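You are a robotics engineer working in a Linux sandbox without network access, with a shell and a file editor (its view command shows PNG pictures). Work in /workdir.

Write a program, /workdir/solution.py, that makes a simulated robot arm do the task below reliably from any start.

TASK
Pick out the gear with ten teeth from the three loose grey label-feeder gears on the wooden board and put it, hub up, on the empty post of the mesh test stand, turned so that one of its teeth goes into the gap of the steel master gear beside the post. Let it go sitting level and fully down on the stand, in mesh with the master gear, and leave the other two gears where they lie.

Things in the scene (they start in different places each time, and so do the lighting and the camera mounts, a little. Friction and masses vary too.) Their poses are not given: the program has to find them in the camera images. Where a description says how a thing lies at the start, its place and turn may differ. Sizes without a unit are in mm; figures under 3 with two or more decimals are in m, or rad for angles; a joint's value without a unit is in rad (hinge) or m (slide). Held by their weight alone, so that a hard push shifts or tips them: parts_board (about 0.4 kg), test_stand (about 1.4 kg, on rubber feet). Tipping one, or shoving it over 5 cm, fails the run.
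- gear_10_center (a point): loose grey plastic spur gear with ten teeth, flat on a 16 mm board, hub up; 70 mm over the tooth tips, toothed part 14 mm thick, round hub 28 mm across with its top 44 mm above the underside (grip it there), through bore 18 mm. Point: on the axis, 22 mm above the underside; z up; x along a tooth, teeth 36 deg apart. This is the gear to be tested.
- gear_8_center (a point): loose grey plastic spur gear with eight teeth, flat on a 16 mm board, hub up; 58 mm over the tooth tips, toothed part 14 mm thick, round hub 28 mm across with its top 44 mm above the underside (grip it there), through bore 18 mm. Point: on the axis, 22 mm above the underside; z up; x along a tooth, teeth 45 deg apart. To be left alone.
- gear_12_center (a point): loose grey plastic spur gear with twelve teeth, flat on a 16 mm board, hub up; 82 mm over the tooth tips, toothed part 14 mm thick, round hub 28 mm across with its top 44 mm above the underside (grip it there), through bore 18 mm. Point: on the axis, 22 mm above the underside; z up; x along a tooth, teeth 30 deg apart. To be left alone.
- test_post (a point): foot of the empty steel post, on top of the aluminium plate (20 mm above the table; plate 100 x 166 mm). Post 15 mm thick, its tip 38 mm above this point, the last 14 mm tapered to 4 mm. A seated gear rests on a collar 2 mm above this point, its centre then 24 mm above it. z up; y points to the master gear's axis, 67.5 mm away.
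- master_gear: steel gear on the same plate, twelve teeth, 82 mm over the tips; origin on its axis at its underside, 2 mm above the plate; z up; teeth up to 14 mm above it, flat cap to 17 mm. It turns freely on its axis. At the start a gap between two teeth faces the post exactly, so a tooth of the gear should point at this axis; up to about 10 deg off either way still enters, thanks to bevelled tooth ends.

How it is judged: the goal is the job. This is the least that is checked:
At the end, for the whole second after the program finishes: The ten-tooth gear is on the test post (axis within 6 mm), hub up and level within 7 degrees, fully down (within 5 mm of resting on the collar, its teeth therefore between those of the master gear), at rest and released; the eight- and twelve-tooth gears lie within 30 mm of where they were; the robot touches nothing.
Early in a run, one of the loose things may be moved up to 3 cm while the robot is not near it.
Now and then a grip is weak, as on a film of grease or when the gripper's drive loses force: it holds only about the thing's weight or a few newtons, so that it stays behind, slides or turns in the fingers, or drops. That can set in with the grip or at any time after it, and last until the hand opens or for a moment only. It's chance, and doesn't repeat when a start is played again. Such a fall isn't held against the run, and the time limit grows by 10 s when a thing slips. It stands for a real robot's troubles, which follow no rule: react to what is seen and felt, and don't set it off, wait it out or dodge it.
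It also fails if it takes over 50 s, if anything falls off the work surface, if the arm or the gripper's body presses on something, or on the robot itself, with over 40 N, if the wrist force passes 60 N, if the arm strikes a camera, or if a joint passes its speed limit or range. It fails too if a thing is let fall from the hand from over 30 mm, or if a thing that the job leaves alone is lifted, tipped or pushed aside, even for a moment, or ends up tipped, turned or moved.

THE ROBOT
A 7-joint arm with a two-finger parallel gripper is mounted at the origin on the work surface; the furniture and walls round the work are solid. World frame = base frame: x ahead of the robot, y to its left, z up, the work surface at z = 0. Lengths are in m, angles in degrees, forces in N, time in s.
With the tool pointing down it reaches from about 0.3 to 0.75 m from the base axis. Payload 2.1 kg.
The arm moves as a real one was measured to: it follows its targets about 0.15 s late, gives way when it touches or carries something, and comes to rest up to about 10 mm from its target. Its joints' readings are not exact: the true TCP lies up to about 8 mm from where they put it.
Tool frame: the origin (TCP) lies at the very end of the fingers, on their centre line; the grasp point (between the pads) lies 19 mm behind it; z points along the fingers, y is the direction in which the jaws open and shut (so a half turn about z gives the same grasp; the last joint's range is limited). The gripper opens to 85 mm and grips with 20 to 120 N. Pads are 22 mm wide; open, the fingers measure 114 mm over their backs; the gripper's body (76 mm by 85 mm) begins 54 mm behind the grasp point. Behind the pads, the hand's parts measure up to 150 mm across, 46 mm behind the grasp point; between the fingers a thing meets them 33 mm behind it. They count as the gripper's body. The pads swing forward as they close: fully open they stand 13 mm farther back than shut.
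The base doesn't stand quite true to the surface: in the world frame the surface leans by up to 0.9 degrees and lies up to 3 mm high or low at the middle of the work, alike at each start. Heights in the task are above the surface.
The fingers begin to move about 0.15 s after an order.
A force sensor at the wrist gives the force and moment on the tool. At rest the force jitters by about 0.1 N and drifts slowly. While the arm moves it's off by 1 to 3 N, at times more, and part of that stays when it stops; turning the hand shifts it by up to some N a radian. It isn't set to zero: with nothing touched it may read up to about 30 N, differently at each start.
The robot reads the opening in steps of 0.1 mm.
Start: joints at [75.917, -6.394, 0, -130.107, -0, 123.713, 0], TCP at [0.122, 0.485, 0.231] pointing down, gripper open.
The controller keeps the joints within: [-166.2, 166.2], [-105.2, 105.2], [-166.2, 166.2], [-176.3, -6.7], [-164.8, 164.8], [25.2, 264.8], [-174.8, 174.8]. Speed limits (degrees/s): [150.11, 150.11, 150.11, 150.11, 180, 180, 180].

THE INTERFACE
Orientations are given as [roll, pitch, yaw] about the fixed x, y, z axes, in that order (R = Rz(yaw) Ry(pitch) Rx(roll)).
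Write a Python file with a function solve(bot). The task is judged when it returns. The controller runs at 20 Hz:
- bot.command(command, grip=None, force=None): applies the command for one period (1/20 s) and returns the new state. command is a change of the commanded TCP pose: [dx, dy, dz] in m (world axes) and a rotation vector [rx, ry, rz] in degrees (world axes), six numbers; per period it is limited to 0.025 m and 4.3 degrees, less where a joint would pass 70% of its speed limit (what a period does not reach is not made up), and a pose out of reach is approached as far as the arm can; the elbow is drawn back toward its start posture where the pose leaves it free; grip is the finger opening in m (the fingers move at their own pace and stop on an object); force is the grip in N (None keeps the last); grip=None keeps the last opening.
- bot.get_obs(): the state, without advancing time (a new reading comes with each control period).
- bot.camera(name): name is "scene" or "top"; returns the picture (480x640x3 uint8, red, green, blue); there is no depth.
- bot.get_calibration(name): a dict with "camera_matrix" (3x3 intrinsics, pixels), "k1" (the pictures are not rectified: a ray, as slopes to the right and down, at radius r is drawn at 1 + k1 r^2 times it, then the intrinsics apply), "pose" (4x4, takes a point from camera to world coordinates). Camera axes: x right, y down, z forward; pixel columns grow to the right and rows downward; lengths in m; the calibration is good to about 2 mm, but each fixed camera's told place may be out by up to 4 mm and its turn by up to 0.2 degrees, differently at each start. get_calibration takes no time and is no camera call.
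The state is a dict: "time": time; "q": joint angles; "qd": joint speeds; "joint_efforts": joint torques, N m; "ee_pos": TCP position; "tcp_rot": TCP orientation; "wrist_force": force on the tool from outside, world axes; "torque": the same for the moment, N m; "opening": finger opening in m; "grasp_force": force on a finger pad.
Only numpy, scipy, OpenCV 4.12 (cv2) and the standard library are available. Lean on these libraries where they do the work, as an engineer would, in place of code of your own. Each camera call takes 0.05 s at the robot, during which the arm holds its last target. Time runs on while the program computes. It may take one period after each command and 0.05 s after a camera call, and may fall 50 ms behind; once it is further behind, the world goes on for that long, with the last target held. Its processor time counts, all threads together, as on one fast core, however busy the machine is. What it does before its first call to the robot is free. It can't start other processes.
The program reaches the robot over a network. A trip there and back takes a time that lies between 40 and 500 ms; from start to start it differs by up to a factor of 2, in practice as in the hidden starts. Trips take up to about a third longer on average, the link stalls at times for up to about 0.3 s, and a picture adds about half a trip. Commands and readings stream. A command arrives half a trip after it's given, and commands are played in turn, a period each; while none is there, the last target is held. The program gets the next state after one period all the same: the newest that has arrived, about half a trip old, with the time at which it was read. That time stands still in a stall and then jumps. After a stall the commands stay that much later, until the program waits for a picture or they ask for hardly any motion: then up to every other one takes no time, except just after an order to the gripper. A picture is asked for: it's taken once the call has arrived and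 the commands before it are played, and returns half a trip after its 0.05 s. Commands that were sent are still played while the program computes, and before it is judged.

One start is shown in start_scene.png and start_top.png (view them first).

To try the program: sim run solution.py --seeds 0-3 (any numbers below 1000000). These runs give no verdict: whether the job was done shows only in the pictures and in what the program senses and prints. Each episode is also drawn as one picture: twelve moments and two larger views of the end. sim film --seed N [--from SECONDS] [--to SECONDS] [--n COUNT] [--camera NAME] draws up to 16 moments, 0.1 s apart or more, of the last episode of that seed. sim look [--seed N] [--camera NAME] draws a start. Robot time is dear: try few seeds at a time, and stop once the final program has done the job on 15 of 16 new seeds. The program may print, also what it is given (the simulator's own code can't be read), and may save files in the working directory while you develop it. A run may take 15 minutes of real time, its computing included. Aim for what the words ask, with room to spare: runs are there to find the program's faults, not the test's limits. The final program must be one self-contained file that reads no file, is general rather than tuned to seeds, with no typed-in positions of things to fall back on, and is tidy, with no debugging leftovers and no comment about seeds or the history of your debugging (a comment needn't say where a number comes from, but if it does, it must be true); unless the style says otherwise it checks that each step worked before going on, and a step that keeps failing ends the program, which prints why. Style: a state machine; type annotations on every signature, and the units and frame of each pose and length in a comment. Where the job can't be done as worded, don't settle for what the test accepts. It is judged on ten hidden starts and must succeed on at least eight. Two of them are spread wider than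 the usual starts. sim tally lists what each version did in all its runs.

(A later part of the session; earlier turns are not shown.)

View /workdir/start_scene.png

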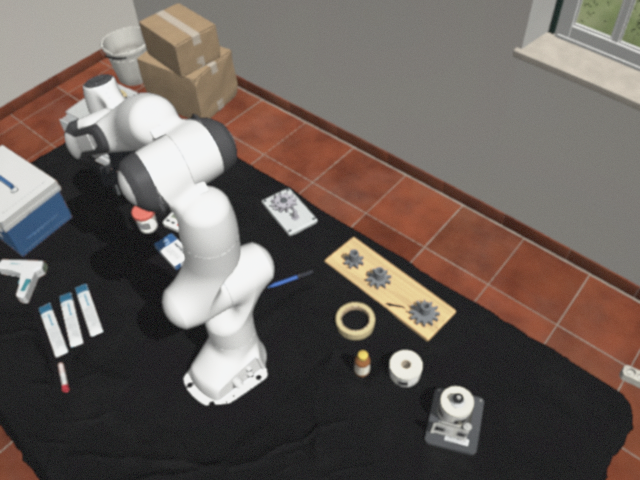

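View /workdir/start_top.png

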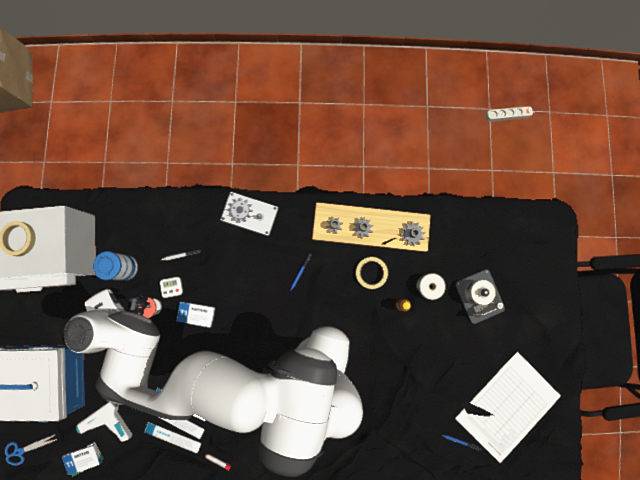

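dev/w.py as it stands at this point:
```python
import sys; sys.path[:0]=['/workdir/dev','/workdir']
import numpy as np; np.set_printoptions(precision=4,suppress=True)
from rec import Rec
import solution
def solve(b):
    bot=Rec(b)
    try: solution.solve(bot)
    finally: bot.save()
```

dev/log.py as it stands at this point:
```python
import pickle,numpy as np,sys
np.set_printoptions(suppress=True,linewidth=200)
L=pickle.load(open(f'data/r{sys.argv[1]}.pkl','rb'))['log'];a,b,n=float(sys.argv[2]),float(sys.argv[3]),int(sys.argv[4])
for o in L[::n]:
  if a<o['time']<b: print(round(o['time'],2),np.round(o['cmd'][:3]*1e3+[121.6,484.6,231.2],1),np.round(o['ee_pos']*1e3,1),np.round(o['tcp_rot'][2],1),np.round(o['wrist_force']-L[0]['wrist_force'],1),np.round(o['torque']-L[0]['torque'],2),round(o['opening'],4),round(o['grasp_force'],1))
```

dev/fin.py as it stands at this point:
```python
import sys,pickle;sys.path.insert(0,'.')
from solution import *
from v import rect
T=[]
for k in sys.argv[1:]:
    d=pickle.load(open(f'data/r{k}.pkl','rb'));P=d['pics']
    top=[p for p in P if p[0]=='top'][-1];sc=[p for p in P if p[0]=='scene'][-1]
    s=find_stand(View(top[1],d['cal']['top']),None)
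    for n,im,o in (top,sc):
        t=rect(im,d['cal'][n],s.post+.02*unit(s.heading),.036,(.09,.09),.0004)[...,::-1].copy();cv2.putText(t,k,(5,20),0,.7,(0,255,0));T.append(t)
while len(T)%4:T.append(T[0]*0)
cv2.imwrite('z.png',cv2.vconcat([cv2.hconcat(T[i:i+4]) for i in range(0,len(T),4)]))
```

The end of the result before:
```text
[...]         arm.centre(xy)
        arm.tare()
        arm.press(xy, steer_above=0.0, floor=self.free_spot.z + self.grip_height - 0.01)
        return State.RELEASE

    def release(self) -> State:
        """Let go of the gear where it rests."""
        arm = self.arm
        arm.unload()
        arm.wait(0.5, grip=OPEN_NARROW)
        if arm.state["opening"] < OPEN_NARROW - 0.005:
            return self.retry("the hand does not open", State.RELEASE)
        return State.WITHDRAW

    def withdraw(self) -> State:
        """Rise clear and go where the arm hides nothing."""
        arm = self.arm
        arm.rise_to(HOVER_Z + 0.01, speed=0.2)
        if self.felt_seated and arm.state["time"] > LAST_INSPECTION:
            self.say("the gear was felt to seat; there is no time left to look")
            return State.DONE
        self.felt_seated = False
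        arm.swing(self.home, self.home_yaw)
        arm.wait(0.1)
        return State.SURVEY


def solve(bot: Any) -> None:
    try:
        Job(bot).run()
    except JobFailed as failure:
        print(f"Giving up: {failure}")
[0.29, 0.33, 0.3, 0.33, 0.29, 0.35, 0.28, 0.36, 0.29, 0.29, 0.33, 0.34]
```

```bash
cd /workdir; sim run solution.py --seeds 100-107 | tee o1.txt | grep -vE " s  (SURVEY|APPROACH|GRASP|LIFT|CARRY|INSERT|RELEASE|WITHDRAW)$|printed"
```

```text
seed 100: ran (24.02 s, 1.11 s of it while the program computed)
  peaks (forces smoothed over 0.04 s; joint_speed as a share of its limit): {'wrist_N': 9.81, 'joint_speed': 0.26}
     18.4 s  stopped 0.7 mm above the seat
     21.9 s  the gear sits on the post, in mesh
     21.9 s  the 8-tooth gear lies 0.1 mm from where it was
     21.9 s  the 12-tooth gear lies 0.9 mm from where it was
seed 101: ran (48.78 s, 2.12 s of it while the program computed)
  peaks (forces smoothed over 0.04 s; joint_speed as a share of its limit): {'wrist_N': 9.7, 'joint_speed': 0.21}
      9.1 s  the fingers have no firm hold of the hub
     23.2 s  the fingers have no firm hold of the hub
     45.8 s  stopped 1.0 mm above the seat
     47.4 s  the gear was felt to seat; there is no time left to look
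seed 102: ran (38.14 s, 1.82 s of it while the program computed)
  peaks (forces smoothed over 0.04 s; joint_speed as a share of its limit): {'wrist_N': 11.03, 'joint_speed': 0.22}
      9.4 s  the fingers have no firm hold of the hub
     32.7 s  stopped 0.2 mm above the seat
     36.2 s  the gear sits on the post, in mesh
     36.2 s  the 8-tooth gear lies 0.2 mm from where it was
     36.2 s  the 12-tooth gear lies 0.0 mm from where it was
seed 103: ran (38.43 s, 1.78 s of it while the program computed)
  peaks (forces smoothed over 0.04 s; joint_speed as a share of its limit): {'wrist_N': 10.21, 'joint_speed': 0.26}
      9.5 s  the fingers have no firm hold of the hub
     32.8 s  stopped 0.3 mm above the seat
     36.5 s  the gear sits on the post, in mesh
     36.5 s  the 8-tooth gear lies 1.1 mm from where it was
     36.5 s  the 12-tooth gear lies 0.4 mm from where it was
seed 104: ran (20.54 s, 1.15 s of it while the program computed)
  peaks (forces smoothed over 0.04 s; joint_speed as a share of its limit): {'wrist_N': 9.79, 'joint_speed': 0.22}
     14.9 s  stopped 0.6 mm above the seat
     18.6 s  the gear sits on the post, in mesh
     18.6 s  the 8-tooth gear lies 0.1 mm from where it was
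     18.6 s  the 12-tooth gear lies 0.1 mm from where it was
seed 105: ran (22.98 s, 1.12 s of it while the program computed)
  peaks (forces smoothed over 0.04 s; joint_speed as a share of its limit): {'wrist_N': 15.48, 'joint_speed': 0.21}
     16.5 s  stopped 1.4 mm above the seat
     17.5 s  the hand does not open
     20.7 s  the gear sits on the post, in mesh
     20.7 s  the 8-tooth gear lies 0.6 mm from where it was
     20.7 s  the 12-tooth gear lies 0.1 mm from where it was
seed 106: ran (21.02 s, 1.09 s of it while the program computed)
  peaks (forces smoothed over 0.04 s; joint_speed as a share of its limit): {'wrist_N': 12.06, 'joint_speed': 0.21}
     15.5 s  stopped 1.0 mm above the seat
     18.8 s  the gear sits on the post, in mesh
     18.8 s  the 8-tooth gear lies 0.0 mm from where it was
     18.8 s  the 12-tooth gear lies 0.2 mm from where it was
seed 107: ran (20.33 s, 1.11 s of it while the program computed)
  peaks (forces smoothed over 0.04 s; joint_speed as a share of its limit): {'wrist_N': 8.42, 'joint_speed': 0.21}
     14.9 s  stopped 0.9 mm above the seat
     18.4 s  the gear sits on the post, in mesh
     18.4 s  the 8-tooth gear lies 0.1 mm from where it was
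     18.4 s  the 12-tooth gear lies 0.1 mm from where it was
seed 100 drawn, picture: /workdir/pics/film_26_100.png
seed 101 drawn, picture: /workdir/pics/film_26_101.png
seed 102 drawn, picture: /workdir/pics/film_26_102.png
seed 103 drawn, picture: /workdir/pics/film_26_103.png
seed 104 drawn, picture: /workdir/pics/film_26_104.png
seed 105 drawn, picture: /workdir/pics/film_26_105.png
seed 106 drawn, picture: /workdir/pics/film_26_106.png
seed 107 drawn, picture: /workdir/pics/film_26_107.png
8 run
```

```bash
cd /workdir; sim run dev/w.py --seeds 101,102,105 | grep -vE " s  (SURVEY|APPROACH|GRASP|LIFT|CARRY|INSERT|RELEASE|WITHDRAW)$|printed"; python3 - <<'E'
import pickle,numpy as np
for k in (14,15,16):
    L=pickle.load(open(f'data/r{k}.pkl','rb'))['log'];print(k)
    for i,o in enumerate(L):
        if o['grip'] in (0.0,0.046): print(o['grip'],round(o['time'],2),' '.join(f"{p['time']-o['time']:.2f}:{p['opening']*1e3:.0f}/{p['grasp_force']:.0f}" for p in L[i:i+22]))
E
```

```text
seed 101: ran (22.93 s, 1.12 s of it while the program computed)
  peaks (forces smoothed over 0.04 s; joint_speed as a share of its limit): {'wrist_N': 9.5, 'joint_speed': 0.27}
     17.5 s  stopped 1.1 mm above the seat
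     20.9 s  the gear sits on the post, in mesh
     20.9 s  the 8-tooth gear lies 0.4 mm from where it was
     20.9 s  the 12-tooth gear lies 1.9 mm from where it was
    saved 14
seed 102: ran (28.81 s, 1.12 s of it while the program computed)
  peaks (forces smoothed over 0.04 s; joint_speed as a share of its limit): {'wrist_N': 12.92, 'joint_speed': 0.29}
     18.5 s  stopped 11.3 mm above the seat
     18.5 s  FEEL_FOR_GAP
     20.7 s  stopped 10.2 mm above the seat
     23.3 s  stopped 2.6 mm above the seat
     26.9 s  the gear sits on the post, in mesh
     26.9 s  the 8-tooth gear lies 0.1 mm from where it was
     26.9 s  the 12-tooth gear lies 0.0 mm from where it was
    saved 16
seed 105: ran (23.01 s, 1.13 s of it while the program computed)
  peaks (forces smoothed over 0.04 s; joint_speed as a share of its limit): {'wrist_N': 15.45, 'joint_speed': 0.21}
     16.5 s  stopped 1.3 mm above the seat
     17.5 s  the hand does not open
     20.7 s  the gear sits on the post, in mesh
     20.7 s  the 8-tooth gear lies 0.6 mm from where it was
     20.7 s  the 12-tooth gear lies 0.1 mm from where it was
    saved 15
seed 101 drawn, picture: /workdir/pics/film_29_101.png
seed 102 drawn, picture: /workdir/pics/film_29_102.png
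seed 105 drawn, picture: /workdir/pics/film_29_105.png
3 run
14
0.0 8.31 0.00:58/0 0.05:58/0 0.10:58/0 0.15:58/0 0.20:56/0 0.25:49/0 0.30:41/0 0.35:34/1 0.41:26/69 0.45:26/69 0.50:26/69 0.55:26/69 0.60:26/69 0.65:26/69 0.70:26/69 0.75:26/69 0.96:26/70 1.01:26/70 1.06:26/70 1.11:26/70 1.16:26/69 1.21:26/69
0.046 18.02 0.00:26/69 0.04:26/69 0.10:26/69 0.15:26/69 0.19:28/2 0.24:36/0 0.29:43/0 0.35:46/0 0.39:46/0 0.44:46/0 0.49:46/0 0.54:46/0 0.59:46/0 0.64:46/0 0.69:46/0 0.74:46/0 0.79:46/0 0.84:46/0 0.89:46/0 0.94:46/0 0.99:46/0 1.04:46/0
15
0.0 7.67 0.00:58/0 0.05:58/0 0.10:58/0 0.15:58/0 0.20:57/0 0.25:50/0 0.30:42/0 0.35:35/1 0.40:27/3 0.45:25/69 0.50:25/70 0.54:25/69 0.59:25/69 0.65:25/69 0.70:25/70 0.75:25/70 0.98:25/70 1.02:25/70 1.08:25/70 1.13:25/70 1.17:25/70 1.23:25/69
0.046 17.02 0.00:25/70 0.06:25/70 0.11:25/70 0.15:25/70 0.21:25/70 0.26:25/70 0.31:25/70 0.36:25/70 0.40:25/70 0.45:30/0 0.51:39/0 0.55:45/0 0.61:46/0 0.66:46/0 0.70:46/0 0.76:46/0 0.81:46/0 0.82:46/0 0.91:46/0 0.96:46/0 1.01:46/0 1.06:46/0
0.046 17.98 0.00:46/0 0.05:46/0 0.10:46/0 0.15:46/0 0.20:46/0 0.25:46/0 0.29:46/0 0.35:46/0 0.40:46/0 0.45:46/0 0.50:46/0 0.55:46/0 0.59:46/0 0.65:46/0 0.70:46/0 0.75:46/0 0.80:46/0 0.85:46/0 0.90:46/0 0.94:46/0 1.00:46/0 1.05:46/0
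16
0.0 8.62 0.00:58/0 0.06:58/0 0.11:58/0 0.15:58/0 0.21:51/0 0.26:43/0 0.31:36/0 0.35:30/0 0.40:26/69 0.46:26/69 0.50:26/69 0.55:26/69 0.61:26/69 0.65:26/70 0.71:26/70 0.75:26/70 0.93:26/70 0.97:26/70 1.03:26/70 1.07:26/70 1.12:26/69 1.17:26/69
0.046 23.81 0.00:25/72 0.05:25/72 0.10:25/72 0.15:25/72 0.21:32/0 0.26:40/0 0.31:45/0 0.35:46/0 0.40:46/0 0.46:46/0 0.50:46/0 0.56:46/0 0.60:46/0 0.65:46/0 0.71:46/0 0.75:46/0 0.81:46/0 0.85:46/0 0.90:46/0 0.96:46/0 1.01:46/0 1.06:46/0
```

```bash
cd /workdir; python3 dev/log.py 16 8.5 25 4; python3 dev/fin.py 14 15 16
```

View /workdir/z.png

View /workdir/pics/film_26_101.png

```text
8.62 [ 413.8 -306.    43.3] [ 411.2 -302.6   47.5] 24.6 [ 0.1 -0.   0.2] [ 0.01 -0.03 -0.01] 0.058 0.0
8.82 [ 413.8 -306.    43.3] [ 411.1 -302.3   45.8] 24.6 [ 0.   0.2 -0.1] [ 0.01 -0.04 -0.01] 0.0509 0.0
9.02 [ 413.8 -306.    43.3] [ 412.  -302.5   46.4] 24.6 [ 0.4 -0.3  1. ] [-0.03 -0.06 -0.01] 0.0261 68.7
9.22 [ 413.8 -306.    43.3] [ 412.1 -302.4   46.1] 24.5 [-1.3  0.9  5.8] [ 0.16  0.34 -0.02] 0.0259 69.4
9.54 [ 413.8 -306.    44. ] [ 412.2 -302.4   46.1] 24.4 [-1.8  1.   7.3] [ 0.14  0.5  -0.02] 0.0259 69.6
9.74 [ 413.8 -306.    59. ] [ 412.3 -302.5   46.3] 24.5 [-0.8  0.3  2.5] [-0.01  0.23 -0.02] 0.0259 69.1
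9.93 [ 413.8 -306.    86.3] [ 415.8 -304.5   51.2] 24.7 [-0.1 -0.2 -2.8] [ 0.03  0.02 -0.01] 0.0259 68.7
10.13 [ 413.8 -306.   111.8] [ 421.9 -308.    77.5] 25.1 [ 0.3  0.5 -1.4] [ 0.01  0.   -0.01] 0.0259 68.7
10.34 [ 413.8 -306.   122.1] [ 421.1 -307.1  109.4] 25.3 [-0.3 -0.  -0.8] [ 0.02  0.04 -0.01] 0.0262 25.4
10.54 [ 413.8 -306.   122.1] [ 419.3 -305.6  120.3] 25.3 [ 0.   0.1 -0.2] [ 0.03  0.02 -0.02] 0.0263 17.5
10.86 [ 413.7 -304.   122.1] [ 418.5 -305.   119.8] 25.3 [ 0.1  0.  -1.1] [ 0.02  0.02 -0.01] 0.0263 17.5
11.07 [ 413.6 -288.5  122.1] [ 418.9 -303.1  119.3] 25.4 [-0.  -0.3 -0.2] [-0.05  0.02 -0.02] 0.0263 17.5
11.26 [ 413.2 -258.5  122.1] [ 420.3 -289.2  115.1] 25.8 [-0.1 -0.5 -1.6] [-0.06  0.01 -0.01] 0.0263 17.5
11.46 [ 412.7 -216.2  122.1] [ 420.7 -258.6  113.8] 26.6 [ 0.1  0.3 -0.9] [-0.09 -0.02 -0.01] 0.0263 17.5
11.66 [ 412.1 -164.6  122.1] [ 419.6 -213.   115.1] 27.9 [ 0.5 -0.1 -0.7] [-0.06 -0.04 -0.01] 0.0263 17.5
11.73 [ 411.4 -107.4  122.1] [ 418.6 -193.6  115.5] 28.5 [-0.  -0.4 -1.8] [-0.05 -0.05 -0.01] 0.0263 17.5
12.07 [410.7 -48.6 122.1] [ 412.5 -127.   118.3] 30.6 [-0.1  0.5 -0.7] [-0.03 -0.07 -0.03] 0.0263 17.5
12.26 [410.    7.6 122.1] [411.  -97.7 117. ] 31.7 [-0.5 -2.2 -1.7] [-0.2  -0.05 -0.01] 0.0263 17.5
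12.46 [409.4  57.1 122.1] [412.1 -28.3 116.3] 34.0 [ 0.4  0.9 -1. ] [ 0.12 -0.1  -0.02] 0.0263 17.5
12.66 [408.9  96.6 122.1] [409.3  24.2 118.4] 35.5 [-0.8  0.1 -0.5] [ 0.05 -0.07 -0.01] 0.0263 17.5
12.87 [408.6 123.1 122.1] [405.9  70.4 118.8] 36.8 [-0.   0.8 -0.7] [ 0.08 -0.04 -0.01] 0.0263 17.5
13.07 [408.5 134.8 122.1] [403.6 104.2 121.7] 37.6 [-0.2  0.6 -1.2] [ 0.1  -0.04 -0.01] 0.0263 17.5
13.26 [408.5 135.3 122.1] [402.9 124.3 124.1] 38.0 [-0.2  0.3 -0.2] [ 0.08 -0.02 -0.01] 0.0263 17.5
13.47 [409.6 136.1 122.1] [402.5 133.  123.2] 38.1 [ 0.2  0.3 -1.1] [ 0.08 -0.02 -0.02] 0.0263 17.5
13.66 [411.9 137.1 122.1] [403.  132.3 122.6] 37.8 [-0.  -0.1 -1. ] [ 0.   -0.04 -0.02] 0.0263 17.5
13.86 [413.9 138.2 122.1] [404.4 133.9 123.3] 37.8 [-0.2 -0.2 -0.7] [ 0.02 -0.03 -0.01] 0.0263 17.5
14.06 [415.2 138.4 122.1] [406.3 136.  123.4] 37.7 [ 0.3  0.1 -1.1] [ 0.02 -0.05 -0.03] 0.0263 17.5
14.26 [415.8 137.9 122.1] [408.2 137.3 123.1] 37.6 [-0.1  0.1 -1. ] [ 0.01 -0.04 -0.02] 0.0263 17.5
14.47 [415.6 137.1 122.1] [409.6 137.4 122.9] 37.6 [ 0.   0.1 -0.9] [ 0.   -0.04 -0.01] 0.0263 17.5
14.67 [415.1 136.4 122.1] [410.  136.8 122.8] 37.6 [-0.   0.1 -0.9] [ 0.01 -0.04 -0.01] 0.0263 17.5
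14.86 [414.4 135.9 122.1] [410.2 136.3 123. ] 37.6 [ 0.   0.  -0.9] [ 0.01 -0.04 -0.02] 0.0263 17.5
15.07 [414.4 135.9 122.1] [410.4 135.9 123.1] 37.6 [-0.   0.1 -1. ] [ 0.01 -0.04 -0.02] 0.0263 17.5
15.26 [413.6 135.7 116.9] [410.4 135.9 123.1] 37.6 [-0.1  0.1 -1. ] [ 0.01 -0.04 -0.01] 0.0263 17.5
15.46 [412.8 135.4 111.7] [410.1 135.8 122.4] 37.6 [-0.2  0.1 -0.7] [ 0.02 -0.05 -0.  ] 0.0263 17.5
15.66 [412.5 135.3 106.5] [408.4 135.4 117.7] 37.6 [ 0.3  0.1 -0.9] [ 0.02 -0.05 -0.  ] 0.0263 17.5
15.86 [412.6 135.4 101.3] [407.7 135.2 111.8] 37.6 [ 0.2 -0.1 -1. ] [ 0.01 -0.04 -0.01] 0.0263 17.5
16.06 [412.9 135.4  96.1] [407.5 135.1 106.8] 37.6 [ 0.  -0.1 -0.8] [ 0.01 -0.06 -0.01] 0.0263 17.5
16.27 [413.3 135.5  90.9] [407.7 135.1 101.6] 37.6 [-0.2 -0.1 -0.9] [ 0.02 -0.05 -0.  ] 0.0263 17.5
16.46 [413.5 135.6  85.7] [408.  135.2  96.6] 37.6 [ 0.3 -0.  -0.9] [ 0.02 -0.06 -0.01] 0.0263 17.5
16.67 [413.6 135.7  80.5] [408.5 135.3  91.2] 37.6 [ 0.3 -0.  -0.8] [ 0.01 -0.06 -0.02] 0.0263 17.5
16.87 [413.6 135.7  75.3] [408.7 135.4  86. ] 37.6 [ 0.   0.1 -1.1] [ 0.01 -0.06 -0.01] 0.0263 17.5
17.06 [413.5 135.7  70.1] [408.8 135.4  81. ] 37.6 [ 0.1  0.2 -1.2] [ 0.01 -0.06 -0.02] 0.0263 17.5
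17.26 [413.5 135.7  64.9] [408.7 135.4  75.8] 37.6 [ 0.3  0.2 -1.1] [ 0.02 -0.06 -0.01] 0.0263 17.5
17.47 [413.5 135.7  59.7] [408.8 135.9  70.7] 37.6 [-0.1  0.6 -0.9] [ 0.11 -0.06 -0.01] 0.0263 17.2
17.67 [413.5 135.7  54.5] [408.9 135.9  65.5] 37.6 [ 0.1  0.5 -0.6] [ 0.13 -0.07 -0.02] 0.0263 17.2
17.87 [413.5 135.7  49.3] [409.  135.8  60.5] 37.6 [-0.6  0.4  1.1] [ 0.12  0.18 -0.01] 0.0263 17.5
18.07 [413.3 135.7  47.1] [408.9 135.7  59.3] 37.5 [-2.  -0.3  6.7] [0.16 0.69 0.01] 0.0251 72.1
18.26 [413.  135.6  46.8] [408.8 135.8  58.7] 37.6 [-2.9 -0.6 11. ] [0.18 1.08 0.02] 0.0251 72.7
18.47 [412.4 135.5  47.2] [408.8 135.7  58.6] 37.6 [-3.  -0.8 12.1] [0.2  1.15 0.03] 0.0251 72.8
18.66 [412.4 135.5  61.7] [408.8 135.8  58.5] 37.6 [-3.1 -0.6 12. ] [0.21 1.11 0.02] 0.0251 72.8
18.86 [412.4 135.5  66.6] [408.8 135.8  58.5] 37.6 [-3.  -0.6 11.1] [0.21 1.1  0.02] 0.0251 72.8
19.06 [412.4 135.5  66.6] [409.4 136.5  59.9] 37.7 [-4.4 -0.7  0.9] [-0.13  1.3   0.01] 0.0251 71.5
19.27 [412.4 135.5  66.6] [409.4 136.6  60. ] 37.7 [-4.1 -0.9  1. ] [-0.14  1.25  0.01] 0.0251 71.5
19.46 [411.8 135.3  62.7] [409.2 137.2  60.1] 40.8 [-3.5 -0.4  0.8] [-0.03  1.08 -0.02] 0.0251 71.5
19.66 [411.1 135.2  57.5] [409.1 137.3  60. ] 47.2 [-3.2 -0.1  0.9] [ 0.01  1.01 -0.01] 0.0251 71.5
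19.86 [410.7 135.2  52.3] [408.8 137.1  59.8] 48.7 [-0.8  0.4  0.7] [ 0.13  0.3  -0.03] 0.0251 71.5
20.07 [410.7 135.2  47.1] [407.8 136.2  59. ] 49.0 [ 0.1 -0.2  1.4] [ 0.1  -0.   -0.01] 0.0251 71.5
20.27 [410.7 135.2  44.6] [408.3 136.1  58.2] 49.1 [-1.1 -0.5  7.3] [0.09 0.36 0.04] 0.0251 72.3
20.46 [410.6 135.2  44.4] [408.3 136.   57.7] 49.1 [-2.1 -1.  11.6] [0.07 0.73 0.06] 0.0251 72.8
20.66 [410.2 135.   45. ] [408.3 136.   57.5] 49.1 [-2.5 -0.9 12.7] [0.09 0.82 0.06] 0.0251 72.9
20.87 [410.2 135.   60.4] [408.3 136.   57.5] 49.1 [-2.6 -0.9 12.6] [0.09 0.82 0.05] 0.0251 72.9
21.07 [410.2 135.   65.5] [408.4 136.   57.6] 49.2 [-2.7 -0.8 10.5] [0.14 0.82 0.05] 0.0251 72.8
21.27 [410.2 135.   65.5] [409.  136.5  59.1] 49.2 [-3.5 -1.1  0.5] [-0.26  1.02  0.02] 0.0251 71.5
21.46 [410.2 135.   65.5] [408.9 136.5  59.1] 49.2 [-3.4 -0.8  0.6] [-0.21  0.99  0.02] 0.0251 71.5
21.66 [410.2 135.   65.5] [409.  136.3  59.1] 47.8 [-3.7  0.4  0.6] [0.05 1.13 0.01] 0.0251 71.5
21.87 [410.2 135.   65.5] [409.  136.1  59.1] 39.2 [-3.1  0.1 -1. ] [-0.03  0.83 -0.  ] 0.0251 71.3
22.06 [409.7 135.   60.3] [409.  136.2  59. ] 30.0 [-1.6  0.6 -1.2] [ 0.05  0.61 -0.  ] 0.0251 71.3
22.26 [409.6 135.   55.1] [408.9 136.1  59. ] 25.8 [-1.6  0.3 -0.7] [ 0.1   0.46 -0.  ] 0.0251 71.4
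22.47 [409.5 135.   49.9] [408.2 135.4  58.5] 24.9 [-0.   0.3 -0.8] [ 0.14 -0.04 -0.  ] 0.0251 71.3
22.67 [409.6 135.1  44.7] [407.1 135.7  56.9] 24.8 [ 0.7  1.9 -0.4] [ 0.47 -0.31 -0.02] 0.0251 71.3
22.87 [409.7 135.4  39.5] [407.4 136.1  52.3] 24.8 [ 1.2  1.9 -0.2] [ 0.56 -0.42 -0.03] 0.0251 71.4
23.06 [409.8 135.5  36.9] [407.9 136.4  50. ] 24.8 [-1.1  0.9 10.1] [ 0.13  0.61 -0.02] 0.0251 72.7
23.27 [409.8 135.6  37. ] [407.8 136.4  49.9] 24.8 [-1.   0.8 12.1] [ 0.07  0.65 -0.02] 0.0251 72.9
23.46 [409.8 135.6  45.5] [407.8 136.4  49.9] 24.8 [-1.1  0.7 12.1] [ 0.07  0.64 -0.03] 0.0251 72.9
23.66 [409.8 135.6  49.9] [408.1 136.5  50.2] 24.8 [-2.   0.1  7.5] [-0.13  0.85 -0.01] 0.0251 72.6
23.86 [409.8 135.6  49.9] [408.2 136.4  50.3] 24.7 [-1.5  0.4  6.4] [ 0.04  0.66 -0.03] 0.0251 72.4
24.07 [409.8 135.6  49.9] [408.3 136.   50.2] 24.7 [ 0.1  0.1 -0.1] [ 0.03 -0.02 -0.01] 0.0396 0.0
24.27 [409.8 135.6  49.9] [408.4 135.5  50.2] 24.6 [0.1 0.1 0.1] [ 0.03 -0.04 -0.01] 0.046 0.0
24.46 [409.8 135.6  66.9] [408.4 135.6  50.2] 24.6 [0.2 0.2 0.2] [ 0.03 -0.03 -0.01] 0.046 0.0
24.66 [409.8 135.6 103.1] [413.7 137.3  57.8] 24.6 [-0.4  0.5 -2. ] [ 0.03 -0.02 -0.01] 0.046 0.0
24.87 [409.8 135.6 127.3] [419.7 139.3  95.7] 24.7 [0.9 0.7 0.5] [ 0.02 -0.05 -0.01] 0.046 0.0
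```

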